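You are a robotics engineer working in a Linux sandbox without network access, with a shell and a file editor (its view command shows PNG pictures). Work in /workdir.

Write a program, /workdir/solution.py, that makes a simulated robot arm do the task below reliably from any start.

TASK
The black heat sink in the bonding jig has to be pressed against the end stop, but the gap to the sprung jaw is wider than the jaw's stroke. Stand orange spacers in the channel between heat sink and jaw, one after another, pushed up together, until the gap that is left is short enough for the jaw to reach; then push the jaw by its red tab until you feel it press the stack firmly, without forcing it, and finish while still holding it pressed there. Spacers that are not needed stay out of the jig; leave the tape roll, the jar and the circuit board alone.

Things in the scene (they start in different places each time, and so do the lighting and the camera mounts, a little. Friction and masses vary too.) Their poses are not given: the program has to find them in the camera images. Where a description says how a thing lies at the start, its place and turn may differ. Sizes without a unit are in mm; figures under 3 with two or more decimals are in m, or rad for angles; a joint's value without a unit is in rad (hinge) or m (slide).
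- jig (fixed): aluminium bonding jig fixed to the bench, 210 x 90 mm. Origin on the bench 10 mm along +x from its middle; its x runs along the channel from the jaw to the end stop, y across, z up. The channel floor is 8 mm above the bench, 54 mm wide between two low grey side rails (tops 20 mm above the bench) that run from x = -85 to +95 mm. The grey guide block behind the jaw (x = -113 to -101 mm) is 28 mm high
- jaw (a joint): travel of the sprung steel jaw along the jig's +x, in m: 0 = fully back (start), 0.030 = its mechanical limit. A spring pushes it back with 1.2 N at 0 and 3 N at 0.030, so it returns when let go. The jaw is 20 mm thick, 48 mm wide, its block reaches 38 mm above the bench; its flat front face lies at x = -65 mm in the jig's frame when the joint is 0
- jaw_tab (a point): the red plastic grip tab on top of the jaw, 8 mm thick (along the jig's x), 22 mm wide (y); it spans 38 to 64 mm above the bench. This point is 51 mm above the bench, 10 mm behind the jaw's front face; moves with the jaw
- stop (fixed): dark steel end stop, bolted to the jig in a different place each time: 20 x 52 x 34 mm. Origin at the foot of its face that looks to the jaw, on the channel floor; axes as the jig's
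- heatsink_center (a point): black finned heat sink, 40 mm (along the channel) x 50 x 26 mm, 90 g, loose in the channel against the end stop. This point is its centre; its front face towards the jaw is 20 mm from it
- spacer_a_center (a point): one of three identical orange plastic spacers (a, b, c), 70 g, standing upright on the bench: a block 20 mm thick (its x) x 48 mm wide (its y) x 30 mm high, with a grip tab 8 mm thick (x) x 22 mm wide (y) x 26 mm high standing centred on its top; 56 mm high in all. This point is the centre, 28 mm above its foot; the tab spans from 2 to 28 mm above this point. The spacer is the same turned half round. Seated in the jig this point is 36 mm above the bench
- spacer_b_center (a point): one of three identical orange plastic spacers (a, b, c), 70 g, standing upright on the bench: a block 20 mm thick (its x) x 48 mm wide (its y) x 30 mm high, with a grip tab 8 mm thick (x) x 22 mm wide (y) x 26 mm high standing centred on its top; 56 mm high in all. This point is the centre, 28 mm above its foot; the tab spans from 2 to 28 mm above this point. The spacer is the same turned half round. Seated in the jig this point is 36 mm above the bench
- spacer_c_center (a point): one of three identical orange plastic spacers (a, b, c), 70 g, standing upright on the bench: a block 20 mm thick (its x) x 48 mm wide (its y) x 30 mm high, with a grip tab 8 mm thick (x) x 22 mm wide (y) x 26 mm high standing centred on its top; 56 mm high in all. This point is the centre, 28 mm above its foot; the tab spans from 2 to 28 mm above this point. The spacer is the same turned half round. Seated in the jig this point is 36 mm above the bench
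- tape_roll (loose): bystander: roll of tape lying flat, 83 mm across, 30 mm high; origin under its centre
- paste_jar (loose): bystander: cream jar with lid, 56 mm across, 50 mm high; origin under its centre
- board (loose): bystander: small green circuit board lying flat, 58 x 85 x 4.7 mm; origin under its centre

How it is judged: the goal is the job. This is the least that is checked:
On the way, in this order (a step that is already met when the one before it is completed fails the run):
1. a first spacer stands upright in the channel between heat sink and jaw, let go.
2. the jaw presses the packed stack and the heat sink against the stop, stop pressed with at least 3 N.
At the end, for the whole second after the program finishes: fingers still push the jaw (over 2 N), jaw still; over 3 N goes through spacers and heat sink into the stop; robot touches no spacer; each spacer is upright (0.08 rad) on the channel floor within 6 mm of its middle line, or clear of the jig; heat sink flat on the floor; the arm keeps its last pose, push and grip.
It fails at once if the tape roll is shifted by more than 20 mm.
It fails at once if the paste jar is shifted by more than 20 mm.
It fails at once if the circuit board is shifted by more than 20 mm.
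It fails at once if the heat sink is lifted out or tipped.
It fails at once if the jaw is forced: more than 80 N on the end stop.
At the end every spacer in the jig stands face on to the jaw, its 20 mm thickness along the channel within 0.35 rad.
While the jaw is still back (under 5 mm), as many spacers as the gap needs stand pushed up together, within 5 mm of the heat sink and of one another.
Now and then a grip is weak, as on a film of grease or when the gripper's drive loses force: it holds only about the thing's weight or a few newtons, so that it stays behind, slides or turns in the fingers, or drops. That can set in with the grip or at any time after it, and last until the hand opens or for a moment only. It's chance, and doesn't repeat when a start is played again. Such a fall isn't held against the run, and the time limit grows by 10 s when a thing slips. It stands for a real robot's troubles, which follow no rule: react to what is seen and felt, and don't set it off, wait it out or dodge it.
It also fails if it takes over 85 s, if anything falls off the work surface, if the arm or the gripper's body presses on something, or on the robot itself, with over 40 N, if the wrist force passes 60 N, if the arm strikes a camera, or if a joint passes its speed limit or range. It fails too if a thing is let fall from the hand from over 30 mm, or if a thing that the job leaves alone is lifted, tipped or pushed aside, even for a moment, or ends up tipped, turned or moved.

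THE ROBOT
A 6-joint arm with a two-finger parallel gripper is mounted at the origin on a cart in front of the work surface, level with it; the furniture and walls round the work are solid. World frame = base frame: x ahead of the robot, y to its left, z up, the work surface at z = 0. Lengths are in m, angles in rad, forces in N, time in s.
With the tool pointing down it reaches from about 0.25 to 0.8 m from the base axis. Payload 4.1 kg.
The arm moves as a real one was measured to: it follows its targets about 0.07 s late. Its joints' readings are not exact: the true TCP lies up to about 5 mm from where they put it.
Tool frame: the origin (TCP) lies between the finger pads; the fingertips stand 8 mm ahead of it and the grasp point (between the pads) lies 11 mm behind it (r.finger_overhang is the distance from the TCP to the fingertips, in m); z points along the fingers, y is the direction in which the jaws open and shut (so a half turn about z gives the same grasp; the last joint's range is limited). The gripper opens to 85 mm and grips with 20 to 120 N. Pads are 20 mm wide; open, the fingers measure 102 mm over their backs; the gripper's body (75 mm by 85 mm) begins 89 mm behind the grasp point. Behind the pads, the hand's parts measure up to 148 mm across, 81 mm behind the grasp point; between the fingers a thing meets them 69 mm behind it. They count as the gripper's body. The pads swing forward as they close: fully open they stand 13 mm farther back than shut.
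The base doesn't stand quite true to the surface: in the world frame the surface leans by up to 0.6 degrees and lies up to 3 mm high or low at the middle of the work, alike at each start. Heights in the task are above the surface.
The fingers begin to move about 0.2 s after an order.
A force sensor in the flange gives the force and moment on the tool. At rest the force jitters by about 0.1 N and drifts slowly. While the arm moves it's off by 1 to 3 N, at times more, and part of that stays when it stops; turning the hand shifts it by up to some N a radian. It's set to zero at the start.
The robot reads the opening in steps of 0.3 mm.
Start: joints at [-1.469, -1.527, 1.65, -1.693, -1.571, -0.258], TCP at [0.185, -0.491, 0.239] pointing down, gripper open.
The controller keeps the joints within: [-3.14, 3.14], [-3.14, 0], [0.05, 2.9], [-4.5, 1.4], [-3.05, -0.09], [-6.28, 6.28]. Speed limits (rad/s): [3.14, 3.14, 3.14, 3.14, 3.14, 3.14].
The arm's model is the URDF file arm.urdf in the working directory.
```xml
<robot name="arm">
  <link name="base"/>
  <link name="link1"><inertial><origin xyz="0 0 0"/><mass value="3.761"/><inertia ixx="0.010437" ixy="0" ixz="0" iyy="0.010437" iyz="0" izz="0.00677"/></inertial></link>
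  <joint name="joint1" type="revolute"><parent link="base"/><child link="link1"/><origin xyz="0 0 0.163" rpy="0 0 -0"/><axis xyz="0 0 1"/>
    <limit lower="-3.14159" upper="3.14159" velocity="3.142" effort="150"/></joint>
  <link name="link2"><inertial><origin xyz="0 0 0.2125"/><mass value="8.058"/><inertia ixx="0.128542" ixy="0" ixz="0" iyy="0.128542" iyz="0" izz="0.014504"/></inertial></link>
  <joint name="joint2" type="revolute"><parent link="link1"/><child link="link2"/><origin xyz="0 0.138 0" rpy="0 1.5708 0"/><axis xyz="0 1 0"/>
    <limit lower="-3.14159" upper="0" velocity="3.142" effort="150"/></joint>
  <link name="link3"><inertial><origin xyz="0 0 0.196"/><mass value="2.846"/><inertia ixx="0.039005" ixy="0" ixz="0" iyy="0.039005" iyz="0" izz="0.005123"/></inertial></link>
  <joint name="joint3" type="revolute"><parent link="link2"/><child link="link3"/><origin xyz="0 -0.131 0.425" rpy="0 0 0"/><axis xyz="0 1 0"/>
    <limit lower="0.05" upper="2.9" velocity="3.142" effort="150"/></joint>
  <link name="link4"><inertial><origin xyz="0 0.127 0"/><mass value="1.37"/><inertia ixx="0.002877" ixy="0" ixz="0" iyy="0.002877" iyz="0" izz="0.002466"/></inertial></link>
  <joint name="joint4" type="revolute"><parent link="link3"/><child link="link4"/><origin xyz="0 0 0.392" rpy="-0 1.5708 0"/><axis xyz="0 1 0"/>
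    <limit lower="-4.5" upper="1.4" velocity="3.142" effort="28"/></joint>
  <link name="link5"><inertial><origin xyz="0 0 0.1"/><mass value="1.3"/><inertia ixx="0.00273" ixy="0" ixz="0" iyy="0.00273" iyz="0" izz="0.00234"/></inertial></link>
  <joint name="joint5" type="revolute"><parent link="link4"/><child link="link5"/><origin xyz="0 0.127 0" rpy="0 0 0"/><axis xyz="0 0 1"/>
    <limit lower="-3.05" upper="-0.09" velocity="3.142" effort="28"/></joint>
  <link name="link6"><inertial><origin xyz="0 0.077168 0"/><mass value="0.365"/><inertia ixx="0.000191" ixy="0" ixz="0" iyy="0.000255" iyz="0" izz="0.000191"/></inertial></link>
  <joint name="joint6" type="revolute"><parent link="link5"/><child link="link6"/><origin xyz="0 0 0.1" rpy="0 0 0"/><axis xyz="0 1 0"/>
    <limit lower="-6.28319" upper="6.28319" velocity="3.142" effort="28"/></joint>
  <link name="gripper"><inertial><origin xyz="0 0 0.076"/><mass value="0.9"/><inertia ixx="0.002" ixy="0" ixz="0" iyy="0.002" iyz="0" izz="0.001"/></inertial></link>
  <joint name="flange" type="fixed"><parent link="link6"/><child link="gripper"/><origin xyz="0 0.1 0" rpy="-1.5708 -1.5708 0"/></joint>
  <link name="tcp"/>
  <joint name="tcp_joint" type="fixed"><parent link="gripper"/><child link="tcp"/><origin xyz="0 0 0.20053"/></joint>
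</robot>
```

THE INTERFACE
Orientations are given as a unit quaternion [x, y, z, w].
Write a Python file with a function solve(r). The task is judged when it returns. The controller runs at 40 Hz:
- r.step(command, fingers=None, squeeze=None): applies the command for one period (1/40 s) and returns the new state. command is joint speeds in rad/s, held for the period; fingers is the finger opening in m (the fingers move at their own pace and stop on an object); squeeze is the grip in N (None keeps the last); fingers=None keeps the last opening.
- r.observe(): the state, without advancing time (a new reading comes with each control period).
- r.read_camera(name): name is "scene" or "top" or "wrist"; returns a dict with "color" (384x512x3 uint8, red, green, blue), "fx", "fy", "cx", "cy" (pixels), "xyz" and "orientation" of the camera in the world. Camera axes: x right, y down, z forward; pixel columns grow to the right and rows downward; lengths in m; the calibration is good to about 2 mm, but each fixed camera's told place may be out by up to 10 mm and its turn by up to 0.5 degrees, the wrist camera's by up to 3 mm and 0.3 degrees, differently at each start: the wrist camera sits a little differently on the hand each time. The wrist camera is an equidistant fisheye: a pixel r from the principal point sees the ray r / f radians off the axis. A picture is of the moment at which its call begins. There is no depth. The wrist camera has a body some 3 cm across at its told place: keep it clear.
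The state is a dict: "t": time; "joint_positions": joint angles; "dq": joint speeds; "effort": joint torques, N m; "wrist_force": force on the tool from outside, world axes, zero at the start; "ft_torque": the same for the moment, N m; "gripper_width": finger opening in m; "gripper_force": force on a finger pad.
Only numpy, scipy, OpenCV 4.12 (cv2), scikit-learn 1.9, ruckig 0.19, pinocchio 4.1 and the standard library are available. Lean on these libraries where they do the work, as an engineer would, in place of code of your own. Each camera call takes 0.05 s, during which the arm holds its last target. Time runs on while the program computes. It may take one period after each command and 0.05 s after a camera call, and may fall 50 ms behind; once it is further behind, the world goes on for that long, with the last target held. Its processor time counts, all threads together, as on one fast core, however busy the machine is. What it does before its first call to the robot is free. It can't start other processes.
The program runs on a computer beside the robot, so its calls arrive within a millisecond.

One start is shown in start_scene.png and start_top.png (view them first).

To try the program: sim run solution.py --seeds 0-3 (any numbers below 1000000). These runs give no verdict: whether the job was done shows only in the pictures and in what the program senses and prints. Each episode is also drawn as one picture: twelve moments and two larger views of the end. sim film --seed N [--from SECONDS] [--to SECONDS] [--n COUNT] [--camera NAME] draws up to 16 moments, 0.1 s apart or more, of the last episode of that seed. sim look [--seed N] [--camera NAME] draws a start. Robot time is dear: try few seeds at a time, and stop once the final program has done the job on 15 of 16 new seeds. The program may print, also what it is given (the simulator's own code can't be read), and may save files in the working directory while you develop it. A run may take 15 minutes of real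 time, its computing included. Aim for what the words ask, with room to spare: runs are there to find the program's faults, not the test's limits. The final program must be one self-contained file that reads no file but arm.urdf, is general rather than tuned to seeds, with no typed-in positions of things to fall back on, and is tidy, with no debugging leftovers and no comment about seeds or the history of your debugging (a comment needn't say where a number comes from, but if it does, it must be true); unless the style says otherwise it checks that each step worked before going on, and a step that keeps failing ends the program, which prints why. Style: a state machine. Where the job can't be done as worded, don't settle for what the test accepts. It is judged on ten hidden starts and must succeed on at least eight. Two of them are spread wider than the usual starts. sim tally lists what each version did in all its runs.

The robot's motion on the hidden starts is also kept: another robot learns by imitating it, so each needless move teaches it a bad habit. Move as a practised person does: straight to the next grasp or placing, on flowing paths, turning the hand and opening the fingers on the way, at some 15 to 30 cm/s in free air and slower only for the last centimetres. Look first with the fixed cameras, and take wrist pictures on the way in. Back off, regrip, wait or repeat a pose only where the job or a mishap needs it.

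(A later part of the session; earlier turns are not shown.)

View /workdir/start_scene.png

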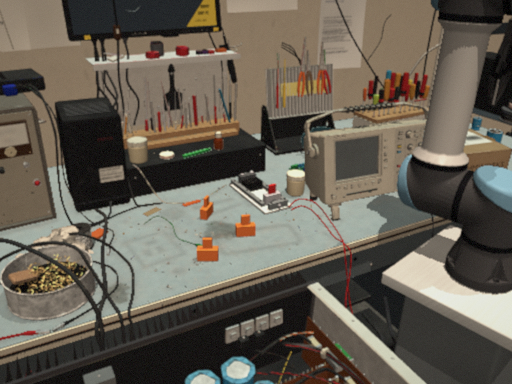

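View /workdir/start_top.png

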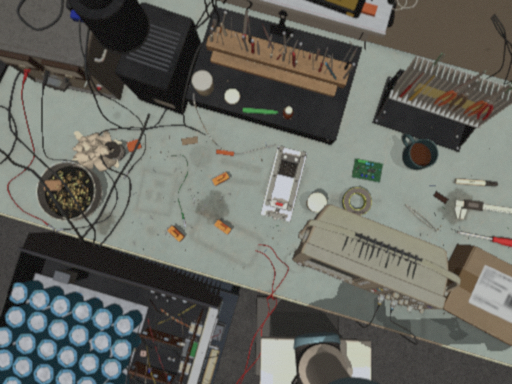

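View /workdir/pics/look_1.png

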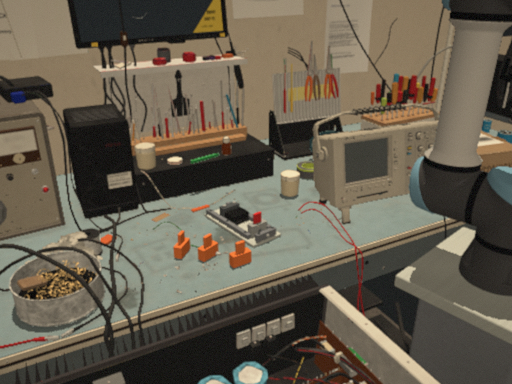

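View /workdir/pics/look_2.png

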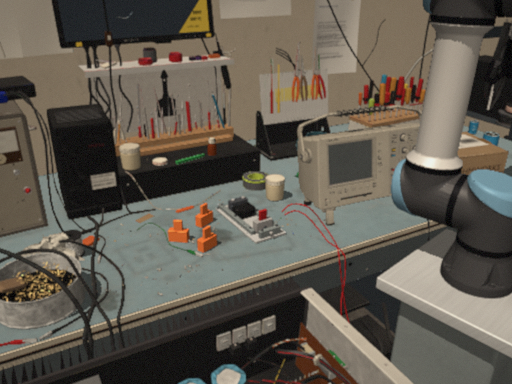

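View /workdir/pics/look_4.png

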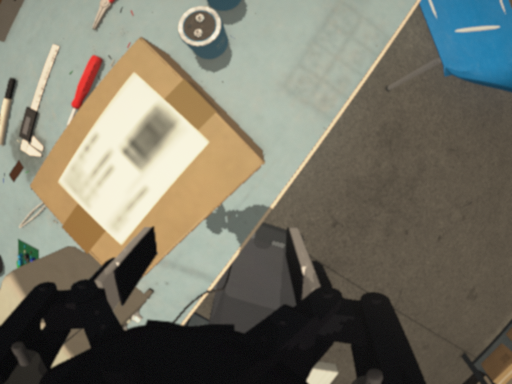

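```bash
cd /workdir; mkdir -p dev data; cat > dev/cap.py <<'E'
import pickle,glob,numpy as np
def solve(r):
    d={c:r.read_camera(c) for c in ("scene","top","wrist")}
    d['s']=r.observe()
    import hashlib,time
    n="data/cap_%d.pkl"%time.time_ns()
    pickle.dump(d,open(n,'wb'))
    for c in ("scene","top","wrist"): print(c,{k:np.round(v,4) for k,v in d[c].items() if k!='color'})
    print(n,d['s'],r.finger_overhang,[a for a in dir(r) if a[0]!='_'])
E
time sim run dev/cap.py --seeds 0-11; ls data pics
```

```text
seed 0: ran (1.45 s)
  peaks (forces smoothed over 0.04 s; joint_speed as a share of its limit): {'wrist_N': 0.02, 'joint_speed': 0.0}
  printed:
    scene {'fx': np.float64(481.0527), 'fy': np.float64(481.0527), 'cx': np.float64(254.1083), 'cy': np.float64(195.1022), 'xyz': array([-0.2935,  0.9579,  0.5951]), 'orientation': array([-0.3187,  0.7827, -0.4909,  0.2118])}
    top {'fx': np.float64(470.6012), 'fy': np.float64(470.6012), 'cx': np.float64(254.4446), 'cy': np.float64(194.8257), 'xyz': array([0.4845, 0.2021, 1.374 ]), 'orientation': array([ 0.7068, -0.7068,  0.0232, -0.0174])}
    wrist {'fx': np.float64(297.3186), 'fy': np.float64(297.3186), 'cx': np.float64(253.7342), 'cy': np.float64(194.1193), 'xyz': array([ 0.1914, -0.5692,  0.4193]), 'orientation': array([-0.1776,  0.9759,  0.1251, -0.0222])}
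    data/cap_1799218845581362159.pkl {'t': 0.15, 'joint_positions': array([-1.4691  , -1.527096,  1.649604, -1.6932  , -1.5708  , -0.258096]), 'dq': array([ 4.83015241e-05,  3.26935110e-04, -5.60460020e-04, -4.10909484e-04,
            2.15151755e-05, -5.33427821e-04]), 'effort': array([ 2.03165071e-01, -2.50948926e+01, -2.28945709e+01, -2.50543455e+00,
           -1.70179860e-02,  1.52389677e-02]), 'wrist_force': array([-0.01490759,  0.08246835, -0.06373725]), 'ft_torque': array([-0.00515017,  0.00220911,  0.00893234]), 'gripper_force': 0.0, 'gripper_width': 0.08553999999999999} 0.008 ['MotionError', 'finger_overhang', 'observe', 'read_camera', 'step']
seed 1: ran (1.45 s)
  peaks (forces smoothed over 0.04 s; joint_speed as a share of its limit): {'wrist_N': 0.02, 'joint_speed': 0.0}
  printed:
    scene {'fx': np.float64(481.0527), 'fy': np.float64(481.0527), 'cx': np.float64(254.1083), 'cy': np.float64(195.1022), 'xyz': array([-0.2756,  0.9774,  0.5938]), 'orientation': array([-0.3377,  0.7744, -0.4904,  0.2138])}
    top {'fx': np.float64(470.6012), 'fy': np.float64(470.6012), 'cx': np.float64(254.4446), 'cy': np.float64(194.8257), 'xyz': array([0.4793, 0.1928, 1.3664]), 'orientation': array([-0.7003,  0.7137, -0.0155,  0.0081])}
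    wrist {'fx': np.float64(297.3186), 'fy': np.float64(297.3186), 'cx': np.float64(253.7342), 'cy': np.float64(194.1193), 'xyz': array([ 0.1914, -0.5692,  0.4193]), 'orientation': array([-0.1776,  0.9759,  0.1251, -0.0222])}
    data/cap_1799218842312314320.pkl {'t': 0.15, 'joint_positions': array([-1.4691  , -1.527096,  1.649604, -1.6932  , -1.5708  , -0.258096]), 'dq': array([ 5.68243897e-05, -4.23836284e-04, -2.38562339e-04, -8.36610875e-05,
            2.07666096e-04,  5.49410054e-04]), 'effort': array([ 1.64576700e-01, -2.50235506e+01, -2.29136235e+01, -2.47537186e+00,
            1.76313849e-02,  9.23294065e-03]), 'wrist_force': array([ 0.07273183, -0.01039107,  0.00390915]), 'ft_torque': array([6.94582361e-03, 1.22657518e-04, 7.17343971e-05]), 'gripper_force': 0.0, 'gripper_width': 0.08553999999999999} 0.008 ['MotionError', 'finger_overhang', 'observe', 'read_camera', 'step']
seed 2: ran (1.45 s)
  peaks (forces smoothed over 0.04 s; joint_speed as a share of its limit): {'wrist_N': 0.02, 'joint_speed': 0.0}
  printed:
    scene {'fx': np.float64(481.0527), 'fy': np.float64(481.0527), 'cx': np.float64(254.1083), 'cy': np.float64(195.1022), 'xyz': array([-0.2994,  0.9609,  0.5998]), 'orientation': array([-0.3361,  0.7768, -0.4902,  0.2082])}
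    top {'fx': np.float64(470.6012), 'fy': np.float64(470.6012), 'cx': np.float64(254.4446), 'cy': np.float64(194.8257), 'xyz': array([0.4691, 0.1836, 1.3998]), 'orientation': array([-0.6961,  0.7173, -0.0209,  0.0194])}
    wrist {'fx': np.float64(297.3186), 'fy': np.float64(297.3186), 'cx': np.float64(253.7342), 'cy': np.float64(194.1193), 'xyz': array([ 0.1914, -0.5692,  0.4193]), 'orientation': array([-0.1776,  0.9759,  0.1251, -0.0222])}
    data/cap_1799218845039468559.pkl {'t': 0.15, 'joint_positions': array([-1.4691  , -1.527096,  1.649592, -1.6932  , -1.5708  , -0.258096]), 'dq': array([-2.47013604e-04,  2.77886645e-04,  3.40688461e-05,  1.42409569e-04,
            2.84063154e-04,  5.87944440e-06]), 'effort': array([ 1.90636065e-01, -2.50871142e+01, -2.29086225e+01, -2.48060572e+00,
           -1.19762491e-02, -1.13617291e-02]), 'wrist_force': array([-0.07002522,  0.00567843,  0.02552737]), 'ft_torque': array([0.00050042, 0.00152225, 0.00082211]), 'gripper_force': 0.0, 'gripper_width': 0.08553999999999999} 0.008 ['MotionError', 'finger_overhang', 'observe', 'read_camera', 'step']
seed 3: ran (1.45 s)
  peaks (forces smoothed over 0.04 s; joint_speed as a share of its limit): {'wrist_N': 0.02, 'joint_speed': 0.0}
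  printed:
    scene {'fx': np.float64(481.0527), 'fy': np.float64(481.0527), 'cx': np.float64(254.1083), 'cy': np.float64(195.1022), 'xyz': array([-0.2885,  0.9735,  0.6042]), 'orientation': array([-0.3472,  0.7687, -0.4963,  0.2055])}
    top {'fx': np.float64(470.6012), 'fy': np.float64(470.6012), 'cx': np.float64(254.4446), 'cy': np.float64(194.8257), 'xyz': array([0.4839, 0.1834, 1.3938]), 'orientation': array([-0.7026,  0.7113, -0.0168,  0.0122])}
    wrist {'fx': np.float64(297.3186), 'fy': np.float64(297.3186), 'cx': np.float64(253.7342), 'cy': np.float64(194.1193), 'xyz': array([ 0.1914, -0.5692,  0.4193]), 'orientation': array([-0.1776,  0.9759,  0.1251, -0.0222])}
    data/cap_1799218843709856774.pkl {'t': 0.15, 'joint_positions': array([-1.4691  , -1.527096,  1.649604, -1.6932  , -1.5708  , -0.258096]), 'dq': array([ 1.88938052e-04,  3.59521896e-04,  9.39318293e-05, -1.66919193e-04,
            7.23472856e-04,  3.02261205e-04]), 'effort': array([ 1.78689560e-01, -2.50898942e+01, -2.29172706e+01, -2.48706512e+00,
           -4.49314621e-02, -2.39338779e-02]), 'wrist_force': array([ 0.02125645, -0.05614874, -0.10659631]), 'ft_torque': array([-0.0034213 ,  0.00665304,  0.00588487]), 'gripper_force': 0.0, 'gripper_width': 0.08553999999999999} 0.008 ['MotionError', 'finger_overhang', 'observe', 'read_camera', 'step']
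seed 4: ran (1.45 s)
  peaks (forces smoothed over 0.04 s; joint_speed as a share of its limit): {'wrist_N': 0.02, 'joint_speed': 0.0}
  printed:
    scene {'fx': np.float64(481.0527), 'fy': np.float64(481.0527), 'cx': np.float64(254.1083), 'cy': np.float64(195.1022), 'xyz': array([-0.2824,  0.9832,  0.619 ]), 'orientation': array([-0.3384,  0.7777, -0.4892,  0.2031])}
    top {'fx': np.float64(470.6012), 'fy': np.float64(470.6012), 'cx': np.float64(254.4446), 'cy': np.float64(194.8257), 'xyz': array([0.4823, 0.1904, 1.3612]), 'orientation': array([-0.6942,  0.7191, -0.0261,  0.0162])}
    wrist {'fx': np.float64(297.3186), 'fy': np.float64(297.3186), 'cx': np.float64(253.7342), 'cy': np.float64(194.1193), 'xyz': array([ 0.1914, -0.5692,  0.4193]), 'orientation': array([-0.1776,  0.9759,  0.1251, -0.0222])}
    data/cap_1799218856647212120.pkl {'t': 0.15, 'joint_positions': array([-1.4691  , -1.527108,  1.649604, -1.6932  , -1.5708  , -0.258096]), 'dq': array([-0.00048269,  0.00010645, -0.00019794, -0.00016829,  0.00021707,
           -0.00027359]), 'effort': array([ 1.61660273e-01, -2.51026614e+01, -2.29373204e+01, -2.46025090e+00,
            5.60994611e-03, -1.86749792e-02]), 'wrist_force': array([ 0.1021297 , -0.04464258,  0.1316791 ]), 'ft_torque': array([ 0.00756057, -0.00269907,  0.00411423]), 'gripper_force': 0.0, 'gripper_width': 0.08553999999999999} 0.008 ['MotionError', 'finger_overhang', 'observe', 'read_camera', 'step']
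seed 5: ran (1.45 s)
  peaks (forces smoothed over 0.04 s; joint_speed as a share of its limit): {'wrist_N': 0.02, 'joint_speed': 0.0}
  printed:
    scene {'fx': np.float64(481.0527), 'fy': np.float64(481.0527), 'cx': np.float64(254.1083), 'cy': np.float64(195.1022), 'xyz': array([-0.2846,  0.9881,  0.5945]), 'orientation': array([-0.3336,  0.768 , -0.5009,  0.2191])}
    top {'fx': np.float64(470.6012), 'fy': np.float64(470.6012), 'cx': np.float64(254.4446), 'cy': np.float64(194.8257), 'xyz': array([0.458 , 0.1901, 1.3925]), 'orientation': array([-0.6988,  0.7145, -0.0272,  0.02  ])}
    wrist {'fx': np.float64(297.3186), 'fy': np.float64(297.3186), 'cx': np.float64(253.7342), 'cy': np.float64(194.1193), 'xyz': array([ 0.1914, -0.5692,  0.4193]), 'orientation': array([-0.1776,  0.9759,  0.1251, -0.0222])}
    data/cap_1799218860161264888.pkl {'t': 0.15, 'joint_positions': array([-1.4691  , -1.527096,  1.649604, -1.6932  , -1.5708  , -0.258108]), 'dq': array([ 1.46710265e-05,  6.25305137e-04, -7.80949261e-06, -4.35448739e-05,
            3.69370023e-04, -8.09468163e-04]), 'effort': array([ 1.90085327e-01, -2.50808913e+01, -2.29407279e+01, -2.48626449e+00,
            2.29650110e-03,  9.43428290e-03]), 'wrist_force': array([-0.14625397, -0.17432499,  0.08664292]), 'ft_torque': array([-0.00285354, -0.00052108, -0.00257228]), 'gripper_force': 0.0, 'gripper_width': 0.08553999999999999} 0.008 ['MotionError', 'finger_overhang', 'observe', 'read_camera', 'step']
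seed 6: ran (1.45 s)
  peaks (forces smoothed over 0.04 s; joint_speed as a share of its limit): {'wrist_N': 0.02, 'joint_speed': 0.0}
  printed:
    scene {'fx': np.float64(481.0527), 'fy': np.float64(481.0527), 'cx': np.float64(254.1083), 'cy': np.float64(195.1022), 'xyz': array([-0.2747,  0.9893,  0.6197]), 'orientation': array([-0.3249,  0.7785, -0.492 ,  0.2154])}
    top {'fx': np.float64(470.6012), 'fy': np.float64(470.6012), 'cx': np.float64(254.4446), 'cy': np.float64(194.8257), 'xyz': array([0.4641, 0.1724, 1.3963]), 'orientation': array([ 0.7158, -0.6977,  0.0209, -0.0173])}
    wrist {'fx': np.float64(297.3186), 'fy': np.float64(297.3186), 'cx': np.float64(253.7342), 'cy': np.float64(194.1193), 'xyz': array([ 0.1914, -0.5692,  0.4193]), 'orientation': array([-0.1776,  0.9759,  0.1251, -0.0222])}
    data/cap_1799218861679185308.pkl {'t': 0.15, 'joint_positions': array([-1.4691  , -1.527096,  1.649604, -1.6932  , -1.5708  , -0.258108]), 'dq': array([-1.69818599e-05, -2.97005312e-04,  1.19177181e-04,  1.39630637e-04,
           -6.80577814e-04, -5.75699159e-04]), 'effort': array([ 1.69602988e-01, -2.51014236e+01, -2.28987625e+01, -2.49692825e+00,
            1.91015532e-02,  1.62629812e-02]), 'wrist_force': array([ 0.10254421,  0.00670887, -0.12567489]), 'ft_torque': array([0.00662776, 0.0012651 , 0.00240429]), 'gripper_force': 0.0, 'gripper_width': 0.08553999999999999} 0.008 ['MotionError', 'finger_overhang', 'observe', 'read_camera', 'step']
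seed 7: ran (1.45 s)
  peaks (forces smoothed over 0.04 s; joint_speed as a share of its limit): {'wrist_N': 0.02, 'joint_speed': 0.0}
  printed:
    scene {'fx': np.float64(481.0527), 'fy': np.float64(481.0527), 'cx': np.float64(254.1083), 'cy': np.float64(195.1022), 'xyz': array([-0.3085,  0.9678,  0.5895]), 'orientation': array([-0.33  ,  0.7693, -0.5015,  0.2185])}
    top {'fx': np.float64(470.6012), 'fy': np.float64(470.6012), 'cx': np.float64(254.4446), 'cy': np.float64(194.8257), 'xyz': array([0.4796, 0.1996, 1.3641]), 'orientation': array([-0.7021,  0.7115, -0.0272,  0.0032])}
    wrist {'fx': np.float64(297.3186), 'fy': np.float64(297.3186), 'cx': np.float64(253.7342), 'cy': np.float64(194.1193), 'xyz': array([ 0.1914, -0.5692,  0.4193]), 'orientation': array([-0.1776,  0.9759,  0.1251, -0.0222])}
    data/cap_1799218865073225693.pkl {'t': 0.15, 'joint_positions': array([-1.4691  , -1.527096,  1.649604, -1.6932  , -1.5708  , -0.258096]), 'dq': array([-5.79057858e-04, -2.65111658e-05,  7.11438781e-06,  5.02554348e-06,
            1.31186341e-05, -3.00029418e-04]), 'effort': array([  0.19393363, -25.06188944, -22.8751212 ,  -2.49847016,
            -0.03013728,  -0.04559433]), 'wrist_force': array([-0.0716032 , -0.047209  , -0.18208596]), 'ft_torque': array([-0.00193283,  0.00616953, -0.0008147 ]), 'gripper_force': 0.0, 'gripper_width': 0.08553999999999999} 0.008 ['MotionError', 'finger_overhang', 'observe', 'read_camera', 'step']
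seed 8: ran (1.45 s)
  peaks (forces smoothed over 0.04 s; joint_speed as a share of its limit): {'wrist_N': 0.02, 'joint_speed': 0.0}
  printed:
    scene {'fx': np.float64(481.0527), 'fy': np.float64(481.0527), 'cx': np.float64(254.1083), 'cy': np.float64(195.1022), 'xyz': array([-0.306 ,  0.9799,  0.6125]), 'orientation': array([-0.3454,  0.7645, -0.5011,  0.2127])}
    top {'fx': np.float64(470.6012), 'fy': np.float64(470.6012), 'cx': np.float64(254.4446), 'cy': np.float64(194.8257), 'xyz': array([0.4568, 0.1946, 1.3882]), 'orientation': array([-0.6961,  0.717 , -0.0325,  0.0178])}
    wrist {'fx': np.float64(297.3186), 'fy': np.float64(297.3186), 'cx': np.float64(253.7342), 'cy': np.float64(194.1193), 'xyz': array([ 0.1914, -0.5692,  0.4193]), 'orientation': array([-0.1776,  0.9759,  0.1251, -0.0222])}
    data/cap_1799218871917605667.pkl {'t': 0.15, 'joint_positions': array([-1.4691  , -1.527096,  1.649592, -1.6932  , -1.5708  , -0.258096]), 'dq': array([-4.61643738e-04, -3.49420018e-04,  2.61262428e-04, -1.23407603e-04,
            1.67792508e-04, -9.03476409e-05]), 'effort': array([ 1.61408491e-01, -2.50861764e+01, -2.29494015e+01, -2.50633325e+00,
            2.36430983e-02, -2.54842129e-02]), 'wrist_force': array([-0.12536942, -0.12911252, -0.15275709]), 'ft_torque': array([-0.00052245, -0.00183581, -0.00175931]), 'gripper_force': 0.0, 'gripper_width': 0.08553999999999999} 0.008 ['MotionError', 'finger_overhang', 'observe', 'read_camera', 'step']
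seed 9: ran (1.45 s)
  peaks (forces smoothed over 0.04 s; joint_speed as a share of its limit): {'wrist_N': 0.02, 'joint_speed': 0.0}
  printed:
    scene {'fx': np.float64(481.0527), 'fy': np.float64(481.0527), 'cx': np.float64(254.1083), 'cy': np.float64(195.1022), 'xyz': array([-0.2994,  0.9922,  0.5936]), 'orientation': array([-0.3174,  0.7751, -0.505 ,  0.2087])}
    top {'fx': np.float64(470.6012), 'fy': np.float64(470.6012), 'cx': np.float64(254.4446), 'cy': np.float64(194.8257), 'xyz': array([0.4582, 0.1875, 1.3923]), 'orientation': array([ 0.7097, -0.7037,  0.0229, -0.0271])}
    wrist {'fx': np.float64(297.3186), 'fy': np.float64(297.3186), 'cx': np.float64(253.7342), 'cy': np.float64(194.1193), 'xyz': array([ 0.1914, -0.5692,  0.4193]), 'orientation': array([-0.1776,  0.9759,  0.1251, -0.0222])}
    data/cap_1799218874633436172.pkl {'t': 0.15, 'joint_positions': array([-1.4691  , -1.527108,  1.649604, -1.6932  , -1.5708  , -0.258096]), 'dq': array([-6.31507325e-05,  1.62584980e-04,  5.29309118e-04,  6.23754591e-04,
           -3.89123218e-05,  9.19416474e-05]), 'effort': array([ 1.94466290e-01, -2.50425107e+01, -2.28775367e+01, -2.50052037e+00,
            2.63714284e-03, -2.58350365e-02]), 'wrist_force': array([-0.05381919,  0.01292489, -0.12622055]), 'ft_torque': array([-0.00104851,  0.0039189 ,  0.00135256]), 'gripper_force': 0.0, 'gripper_width': 0.08553999999999999} 0.008 ['MotionError', 'finger_overhang', 'observe', 'read_camera', 'step']
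seed 10: ran (1.45 s)
  peaks (forces smoothed over 0.04 s; joint_speed as a share of its limit): {'wrist_N': 0.02, 'joint_speed': 0.0}
  printed:
    scene {'fx': np.float64(481.0527), 'fy': np.float64(481.0527), 'cx': np.float64(254.1083), 'cy': np.float64(195.1022), 'xyz': array([-0.3067,  0.9827,  0.5928]), 'orientation': array([-0.3467,  0.7665, -0.4993,  0.2072])}
    top {'fx': np.float64(470.6012), 'fy': np.float64(470.6012), 'cx': np.float64(254.4446), 'cy': np.float64(194.8257), 'xyz': array([0.471 , 0.184 , 1.3976]), 'orientation': array([-0.6962,  0.7174, -0.0243,  0.012 ])}
    wrist {'fx': np.float64(297.3186), 'fy': np.float64(297.3186), 'cx': np.float64(253.7342), 'cy': np.float64(194.1193), 'xyz': array([ 0.1914, -0.5692,  0.4193]), 'orientation': array([-0.1776,  0.9759,  0.1251, -0.0222])}
    data/cap_1799218879848813297.pkl {'t': 0.15, 'joint_positions': array([-1.4691  , -1.527096,  1.649604, -1.6932  , -1.5708  , -0.258108]), 'dq': array([-2.19431633e-04, -1.69686531e-04, -1.44318056e-04, -1.05059861e-04,
           -5.13707261e-05,  3.14432345e-04]), 'effort': array([ 2.02057909e-01, -2.50847671e+01, -2.28939555e+01, -2.48750840e+00,
           -2.70518063e-03,  4.23186268e-03]), 'wrist_force': array([-0.0796902 ,  0.19411531, -0.0012756 ]), 'ft_torque': array([-0.0066121 , -0.00500319,  0.00212247]), 'gripper_force': 0.0, 'gripper_width': 0.08553999999999999} 0.008 ['MotionError', 'finger_overhang', 'observe', 'read_camera', 'step']
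seed 11: ran (1.45 s)
  peaks (forces smoothed over 0.04 s; joint_speed as a share of its limit): {'wrist_N': 0.02, 'joint_speed': 0.0}
  printed:
    scene {'fx': np.float64(481.0527), 'fy': np.float64(481.0527), 'cx': np.float64(254.1083), 'cy': np.float64(195.1022), 'xyz': array([-0.3068,  0.9828,  0.6129]), 'orientation': array([-0.3499,  0.7703, -0.4925,  0.2041])}
    top {'fx': np.float64(470.6012), 'fy': np.float64(470.6012), 'cx': np.float64(254.4446), 'cy': np.float64(194.8257), 'xyz': array([0.4567, 0.1883, 1.366 ]), 'orientation': array([ 0.7106, -0.7026,  0.0288, -0.0242])}
    wrist {'fx': np.float64(297.3186), 'fy': np.float64(297.3186), 'cx': np.float64(253.7342), 'cy': np.float64(194.1193), 'xyz': array([ 0.1914, -0.5692,  0.4193]), 'orientation': array([-0.1776,  0.9759,  0.1251, -0.0222])}
    data/cap_1799218880999713732.pkl {'t': 0.15, 'joint_positions': array([-1.4691  , -1.527096,  1.649592, -1.6932  , -1.5708  , -0.258096]), 'dq': array([ 2.30852786e-04,  2.78696443e-04, -9.75279245e-05, -1.30762695e-04,
           -8.29405954e-05, -4.79238718e-05]), 'effort': array([ 2.14486647e-01, -2.50478618e+01, -2.29265702e+01, -2.51252048e+00,
           -1.58441516e-03,  8.58387133e-03]), 'wrist_force': array([-0.03643621, -0.00404393, -0.13879071]), 'ft_torque': array([ 0.00165114,  0.00063886, -0.00152192]), 'gripper_force': 0.0, 'gripper_width': 0.08553999999999999} 0.008 ['MotionError', 'finger_overhang', 'observe', 'read_camera', 'step']
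12 run
data:
cap_1799218842312314320.pkl
cap_1799218843709856774.pkl
cap_1799218845039468559.pkl
cap_1799218845581362159.pkl
cap_1799218856647212120.pkl
cap_1799218860161264888.pkl
cap_1799218861679185308.pkl
cap_1799218865073225693.pkl
cap_1799218871917605667.pkl
cap_1799218874633436172.pkl
cap_1799218879848813297.pkl
cap_1799218880999713732.pkl

pics:
look_1.png
look_2.png
look_3.png
look_4.png

real	1m10.382s
user	0m0.092s
sys	0m0.226s
```

```bash
cd /workdir/data; i=0; for n in 5581362159 2312314320 5039468559 3709856774 6647212120 0161264888 1679185308 5073225693 1917605667 4633436172 9848813297 0999713732; do mv cap_*$n.pkl s$i.pkl; i=$((i+1)); done; cd ..; cat > dev/ortho.py <<'E'
import pickle,numpy as np,cv2
from scipy.spatial.transform import Rotation as Ro
def proj(c,P):
    p=(P-c['xyz'])@Ro.from_quat(c['orientation']).as_matrix()
    return c['fx']*p[...,0]/p[...,2]+c['cx'],c['fy']*p[...,1]/p[...,2]+c['cy']
def ortho(c,x0,x1,y0,y1,res,z=0):
    X,Y=np.meshgrid(np.arange(x1,x0,-res),np.arange(y1,y0,-res),indexing='ij')
    u,v=proj(c,np.stack([X,Y,X*0+z],-1))
    return cv2.remap(c['color'],u.astype('f4'),v.astype('f4'),cv2.INTER_CUBIC)
if __name__=='__main__':
    ims=[]
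    for i in range(12):
        d=pickle.load(open(f'data/s{i}.pkl','rb'))
        ims.append(ortho(d['top'],.25,.75,-.1,.55,.00125))
    cv2.imwrite('pics/a.png',np.vstack([np.hstack(ims[i:i+3]) for i in range(0,12,3)])[...,::-1])
    d=pickle.load(open(f'data/s0.pkl','rb'))
    o=ortho(d['top'],-.1,1.1,-.7,.9,.001).copy()
    for x in np.arange(0,1.1,.1): cv2.line(o,(0,int((1.1-x)*1000)),(1600,int((1.1-x)*1000)),(255,255,0),1);cv2.putText(o,'%.1f'%x,(0,int((1.1-x)*1000)),0,.6,(255,255,0),2)
    for y in np.arange(-.6,.9,.1): cv2.line(o,(int((.9-y)*1000),0),(int((.9-y)*1000),1200),(255,255,0),1);cv2.putText(o,'%.1f'%y,(int((.9-y)*1000),20),0,.6,(255,255,0),2)
    cv2.imwrite('pics/b.png',o[...,::-1])
E
python dev/ortho.py
```

View /workdir/pics/a.png

View /workdir/pics/b.png

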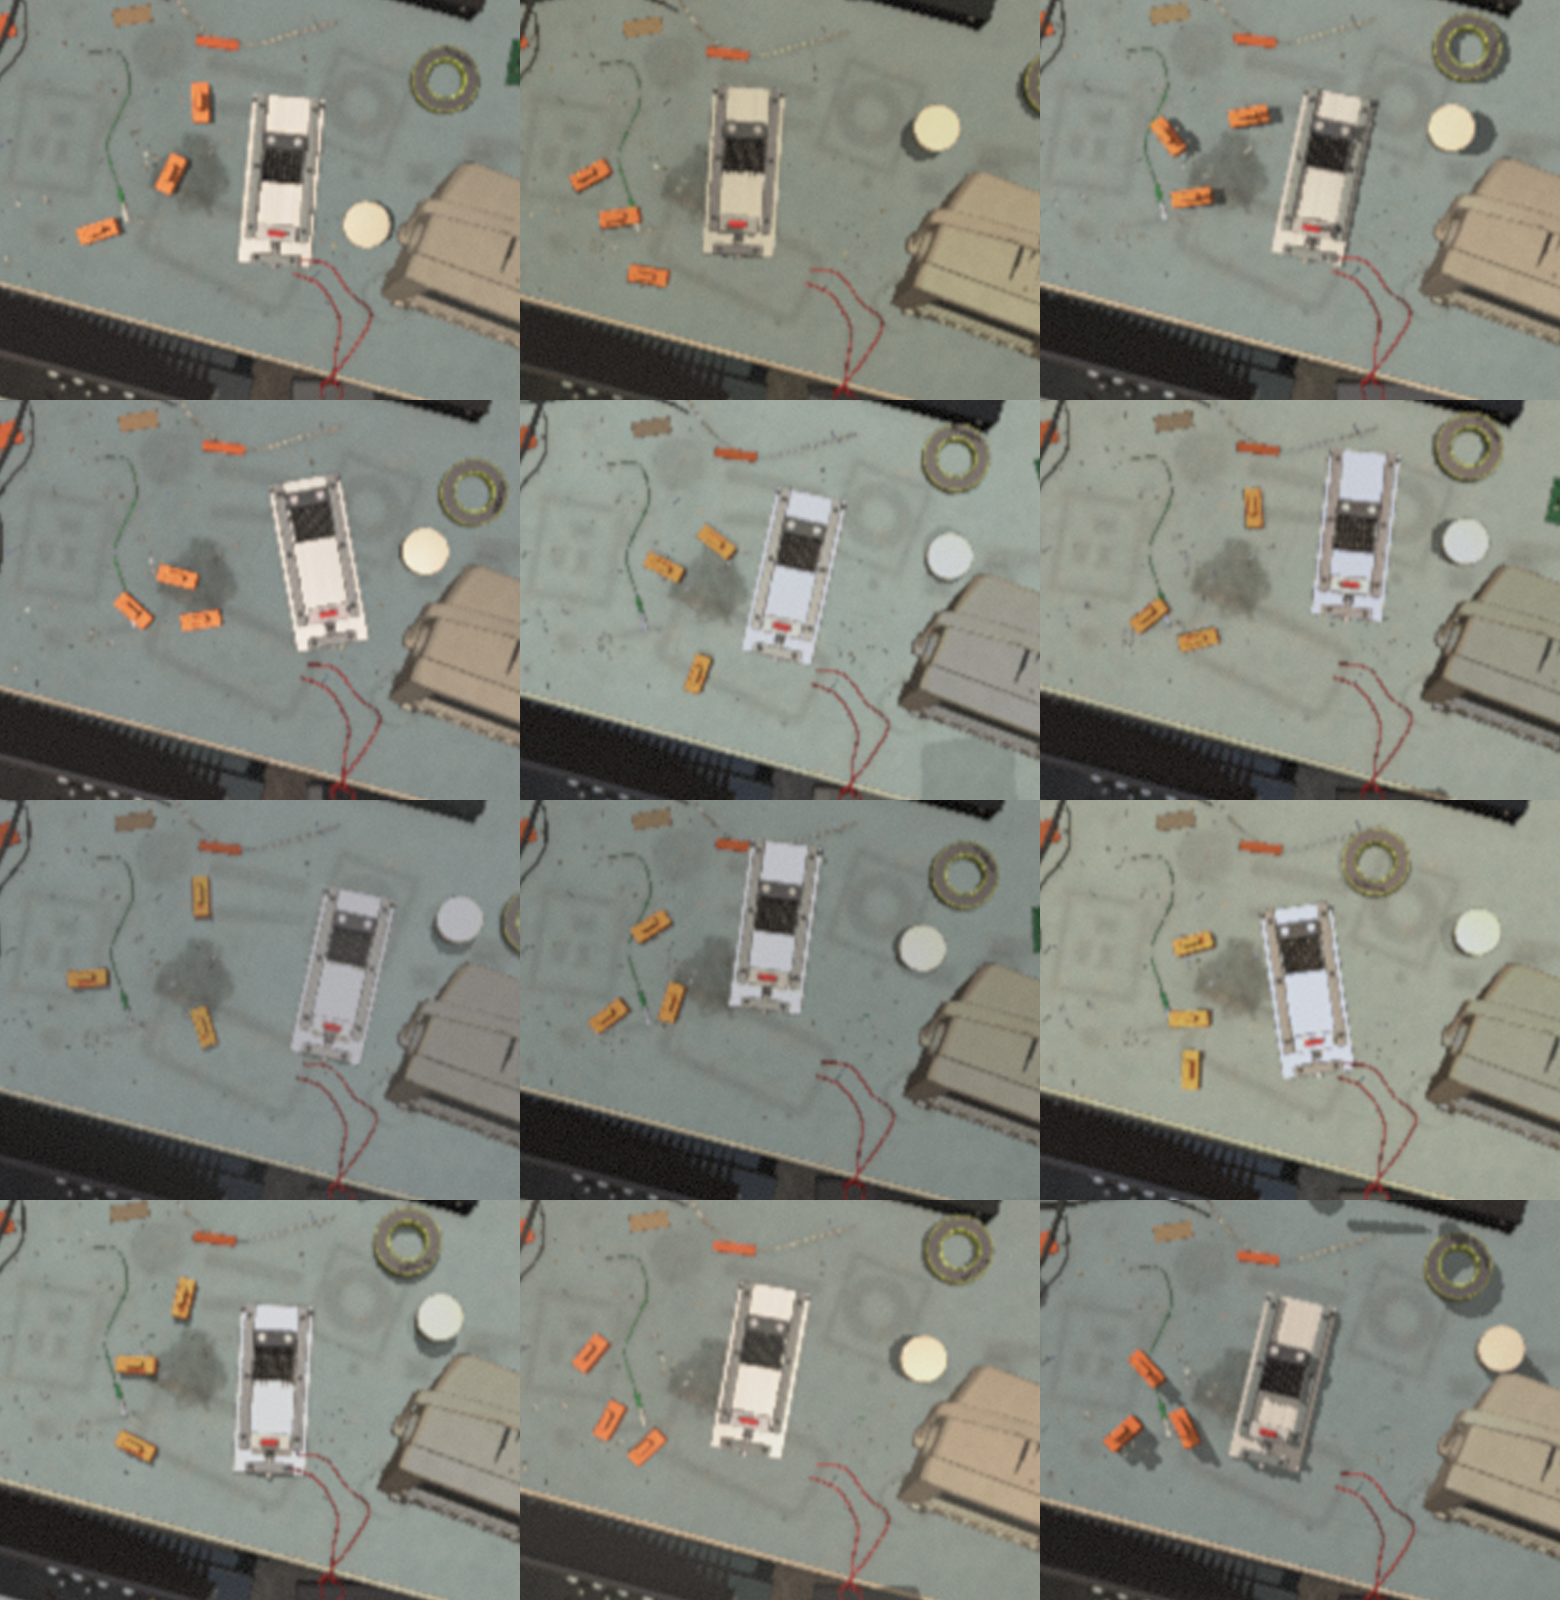

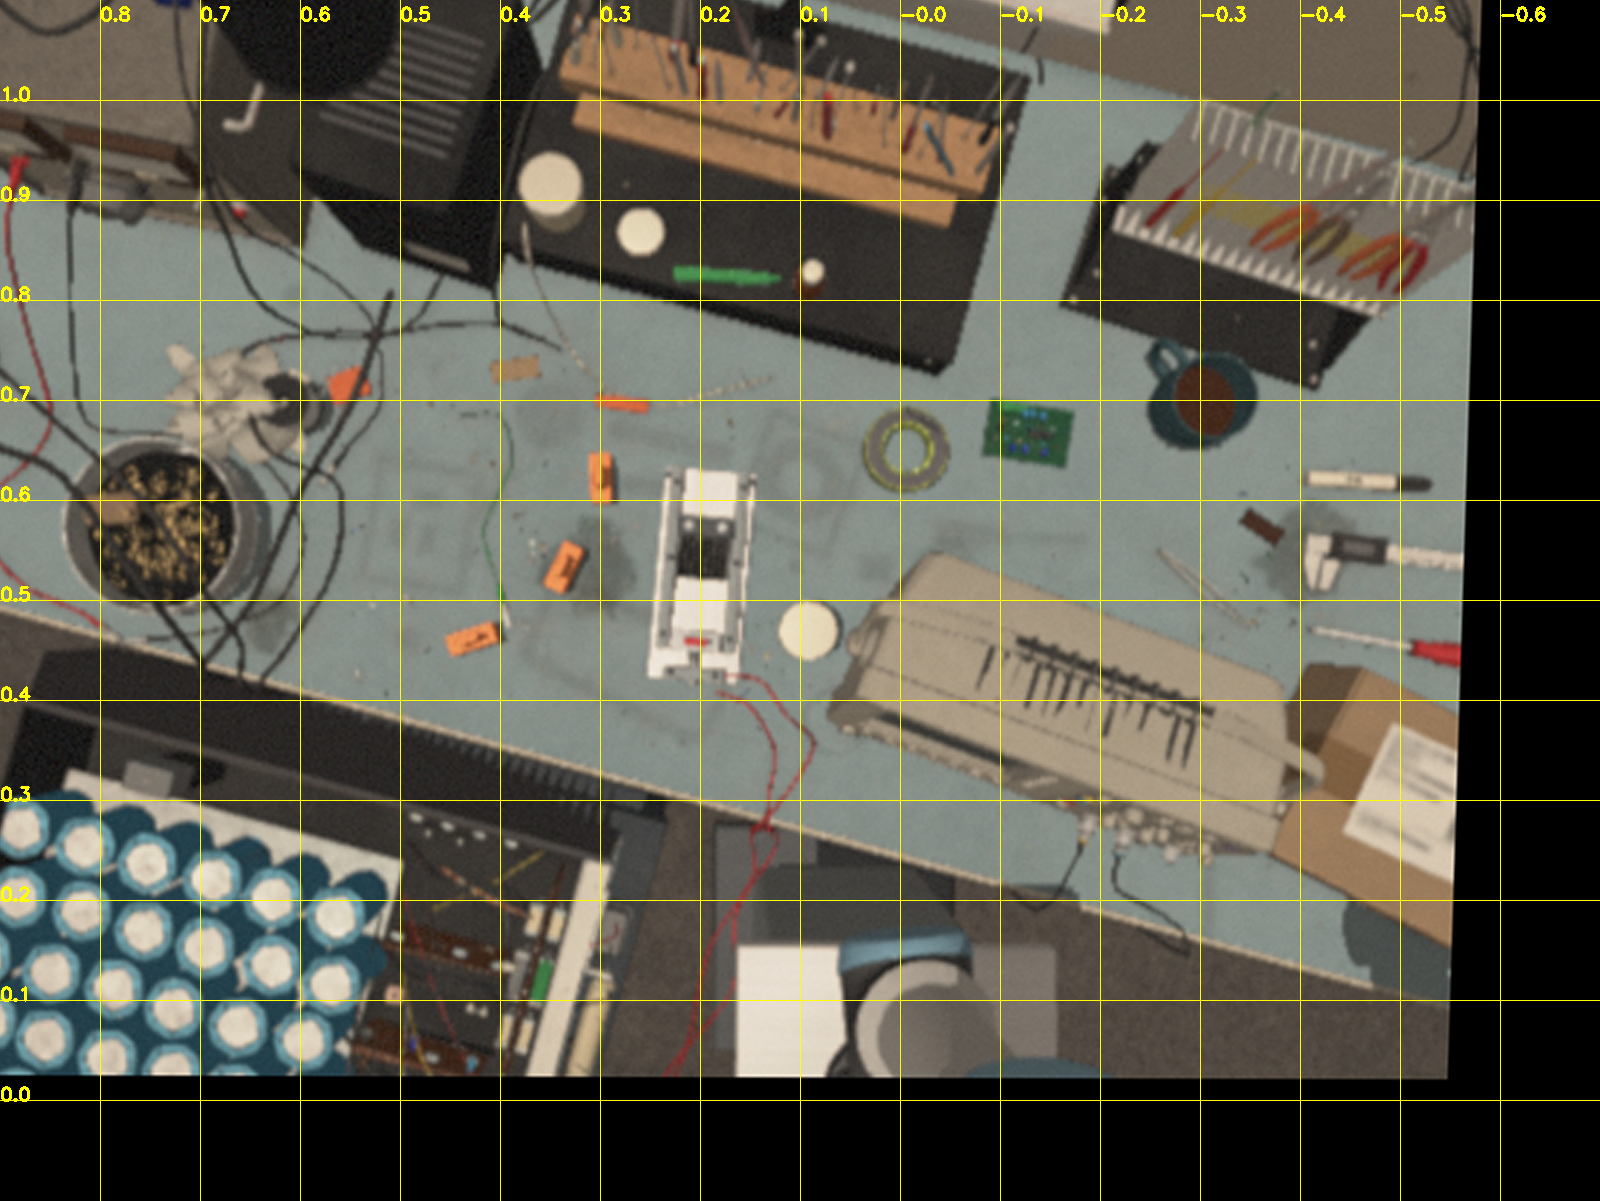

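```bash
cd /workdir; cat > dev/z.py <<'E'
import pickle,numpy as np,cv2
d=pickle.load(open('data/s0.pkl','rb'))
a=cv2.resize(d['scene']['color'][70:270,180:480],None,fx=4,fy=4,interpolation=cv2.INTER_CUBIC)
b=cv2.resize(d['top']['color'][150:350,212:512],None,fx=4,fy=4,interpolation=cv2.INTER_CUBIC)
cv2.imwrite('pics/a.png',np.vstack([a,b])[...,::-1])
import pinocchio as pin
from scipy.spatial.transform import Rotation as Ro
m=pin.buildModelFromUrdf('arm.urdf');dd=m.createData();pin.framesForwardKinematics(m,dd,d['s']['joint_positions']);T=dd.oMf[m.getFrameId('tcp')]
print(T);c=d['wrist'];print(T.rotation.T@(c['xyz']-T.translation));print(T.rotation.T@Ro.from_quat(c['orientation']).as_matrix())
E
python dev/z.py
```

View /workdir/pics/a.png

```text
  R =
    0.352083    -0.935969 -1.84294e-05
   -0.935969    -0.352083   0.00010943
-0.000108912 -2.12791e-05           -1
  p =  0.184838 -0.491371  0.239148

[ 0.07512444  0.02128467 -0.18014909]
[[ 6.79993700e-05 -9.67733608e-01 -2.51975511e-01]
 [ 9.99999433e-01  3.33653326e-04 -1.01155944e-03]
 [ 1.06299253e-03 -2.51975300e-01  9.67733082e-01]]
```

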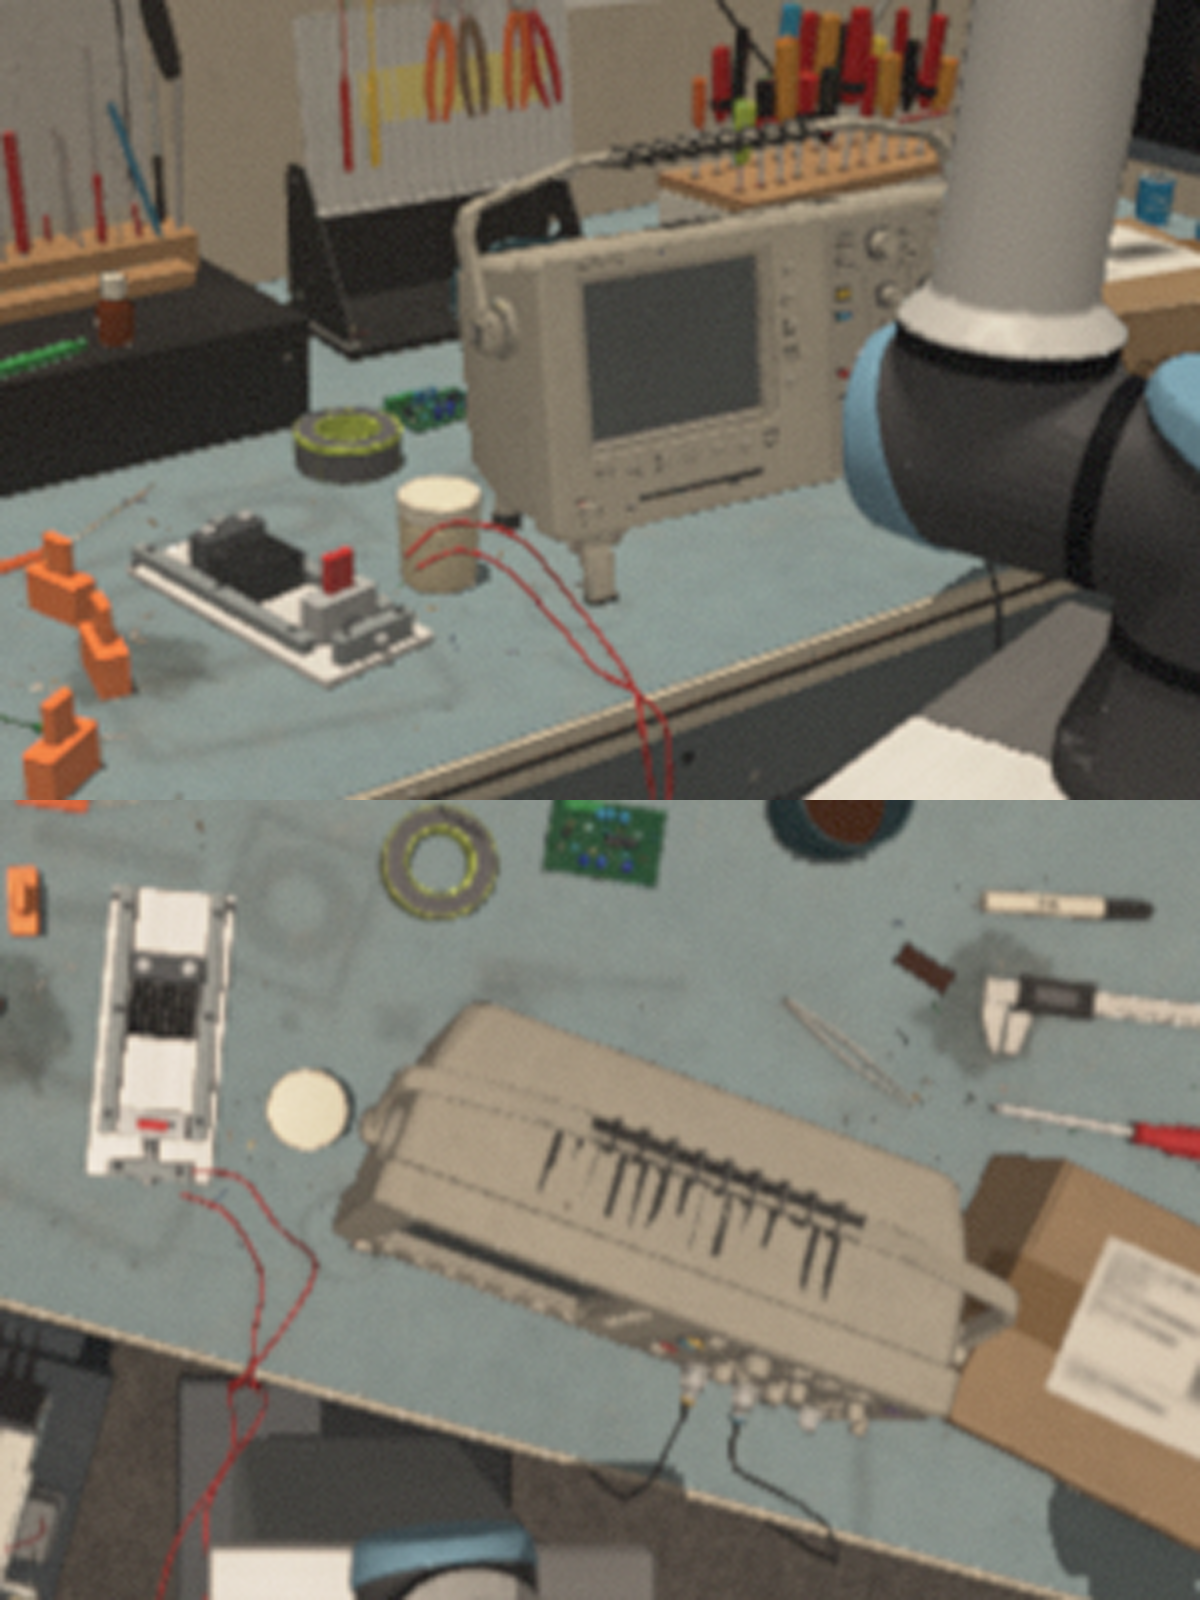

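```bash
cd /workdir; cat > dev/z.py <<'E'
import pickle,numpy as np,cv2
from scipy.spatial.transform import Rotation as Ro
d=pickle.load(open('data/s0.pkl','rb'))
def ray(c,u,v):
    x=Ro.from_quat(c['orientation']).apply([(u-c['cx'])/c['fx'],(v-c['cy'])/c['fy'],1]);return c['xyz'],x/np.linalg.norm(x)
def tri(a,b):
    A=0;B=0
    for o,x in (ray(d['scene'],a[0]/4+180,a[1]/4+70),ray(d['top'],b[0]/4+212,(b[1]-800)/4+150)):
        M=np.eye(3)-np.outer(x,x);A=A+M;B=B+M@o
    return np.linalg.solve(A,B).round(3)
print('handle',tri((610,157),(595,1125)),tri((830,127),(862,1222)),'corner',tri((470,210),(410,1078)),'top front',tri((540,260),(385,1200)),'knob',tri((490,325),(372,1122)),'wire',tri((480,522),(255,1185)))
ims=[];ims2=[]
for i in range(12):
    d=pickle.load(open(f'data/s{i}.pkl','rb'))
    row=[]
    for im in (d['top']['color'][130:260,130:350],d['scene']['color'][160:290,110:330]):
        f=im.astype('f4');w=np.median(f.reshape(-1,3),0);print(i,w,end=' ')
        f=f/w*[120,135,132]
        o=(f[...,0]-f[...,2])/(f.sum(-1)+30)
        h=(f[...,1]-f[...,2])/np.maximum(f[...,0]-f[...,2],1)
        print(np.percentile(h[o>.22],[2,25,50,75,98]).round(2),np.percentile(o[o>.15],[25,50,75,98]).round(2),end=' ')
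        row+=[np.clip(f,0,255).astype('u1'),np.repeat(np.clip(o*600,0,255).astype('u1')[...,None],3,-1)]
    print();ims.append(np.hstack(row))
cv2.imwrite('pics/a.png',np.hstack([np.vstack(ims[:6]),np.vstack(ims[6:])])[...,::-1])
E
python dev/z.py
```

View /workdir/pics/a.png

```text
handle [ 0.456 -0.066  0.249] [ 0.394 -0.229  0.246] corner [0.485 0.042 0.231] top front [0.412 0.058 0.218] knob [0.456 0.056 0.164] wire [0.408 0.124 0.063]
0 [135. 142. 134.] [0.03 0.29 0.39 0.43 0.46] [0.25 0.27 0.29 0.34] 0 [135. 141. 133.] [0.02 0.34 0.35 0.36 0.39] [0.25 0.28 0.31 0.35] 
1 [136. 140. 126.] [0.01 0.36 0.39 0.4  0.43] [0.25 0.28 0.29 0.32] 1 [143. 145. 129.] [0.   0.36 0.37 0.38 0.41] [0.32 0.35 0.37 0.44] 
2 [143. 150. 139.] [0.04 0.35 0.42 0.45 0.52] [0.24 0.27 0.29 0.32] 2 [125. 130. 121.] [0.   0.35 0.36 0.38 0.44] [0.28 0.37 0.39 0.46] 
3 [134. 142. 136.] [0.09 0.35 0.4  0.43 0.47] [0.24 0.27 0.28 0.34] 3 [136. 144. 137.] [0.02 0.34 0.36 0.37 0.39] [0.35 0.37 0.39 0.42] 
4 [154. 161. 152.] [0.03 0.49 0.6  0.64 0.67] [0.21 0.22 0.24 0.31] 4 [150. 157. 146.] [0.01 0.32 0.34 0.37 0.45] [0.26 0.28 0.3  0.33] 
5 [153. 157. 144.] [0.01 0.34 0.56 0.61 0.65] [0.21 0.22 0.23 0.3 ] 5 [171. 171. 154.] [-0.01  0.34  0.37  0.4   0.54] [0.26 0.33 0.35 0.43] 
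6 [131. 138. 135.] [0.04 0.3  0.33 0.5  0.65] [0.19 0.2  0.22 0.27] 6 [146. 151. 147.] [0.03 0.35 0.37 0.39 0.51] [0.29 0.32 0.33 0.36] 
7 [128. 135. 128.] [0.05 0.51 0.57 0.6  0.64] [0.23 0.24 0.25 0.32] 7 [157. 162. 151.] [0.01 0.34 0.36 0.42 0.54] [0.21 0.25 0.28 0.33] 
8 [158. 161. 146.] [0.15 0.32 0.34 0.51 0.63] [0.19 0.2  0.21 0.29] 8 [150. 150. 133.] [0.01 0.34 0.35 0.39 0.53] [0.25 0.28 0.29 0.32] 
9 [146. 153. 144.] [0.04 0.31 0.35 0.56 0.65] [0.21 0.22 0.26 0.31] 9 [153. 149. 138.] [-0.01  0.39  0.41  0.43  0.55] [0.27 0.34 0.35 0.42] 
10 [144. 148. 137.] [0.06 0.34 0.37 0.39 0.42] [0.23 0.25 0.26 0.29] 10 [139. 141. 128.] [0.01 0.31 0.33 0.34 0.37] [0.24 0.28 0.3  0.33] 
11 [132. 139. 132.] [0.04 0.32 0.34 0.35 0.38] [0.25 0.3  0.32 0.34] 11 [114. 118. 110.] [0.   0.35 0.36 0.37 0.4 ] [0.29 0.38 0.39 0.47]
```

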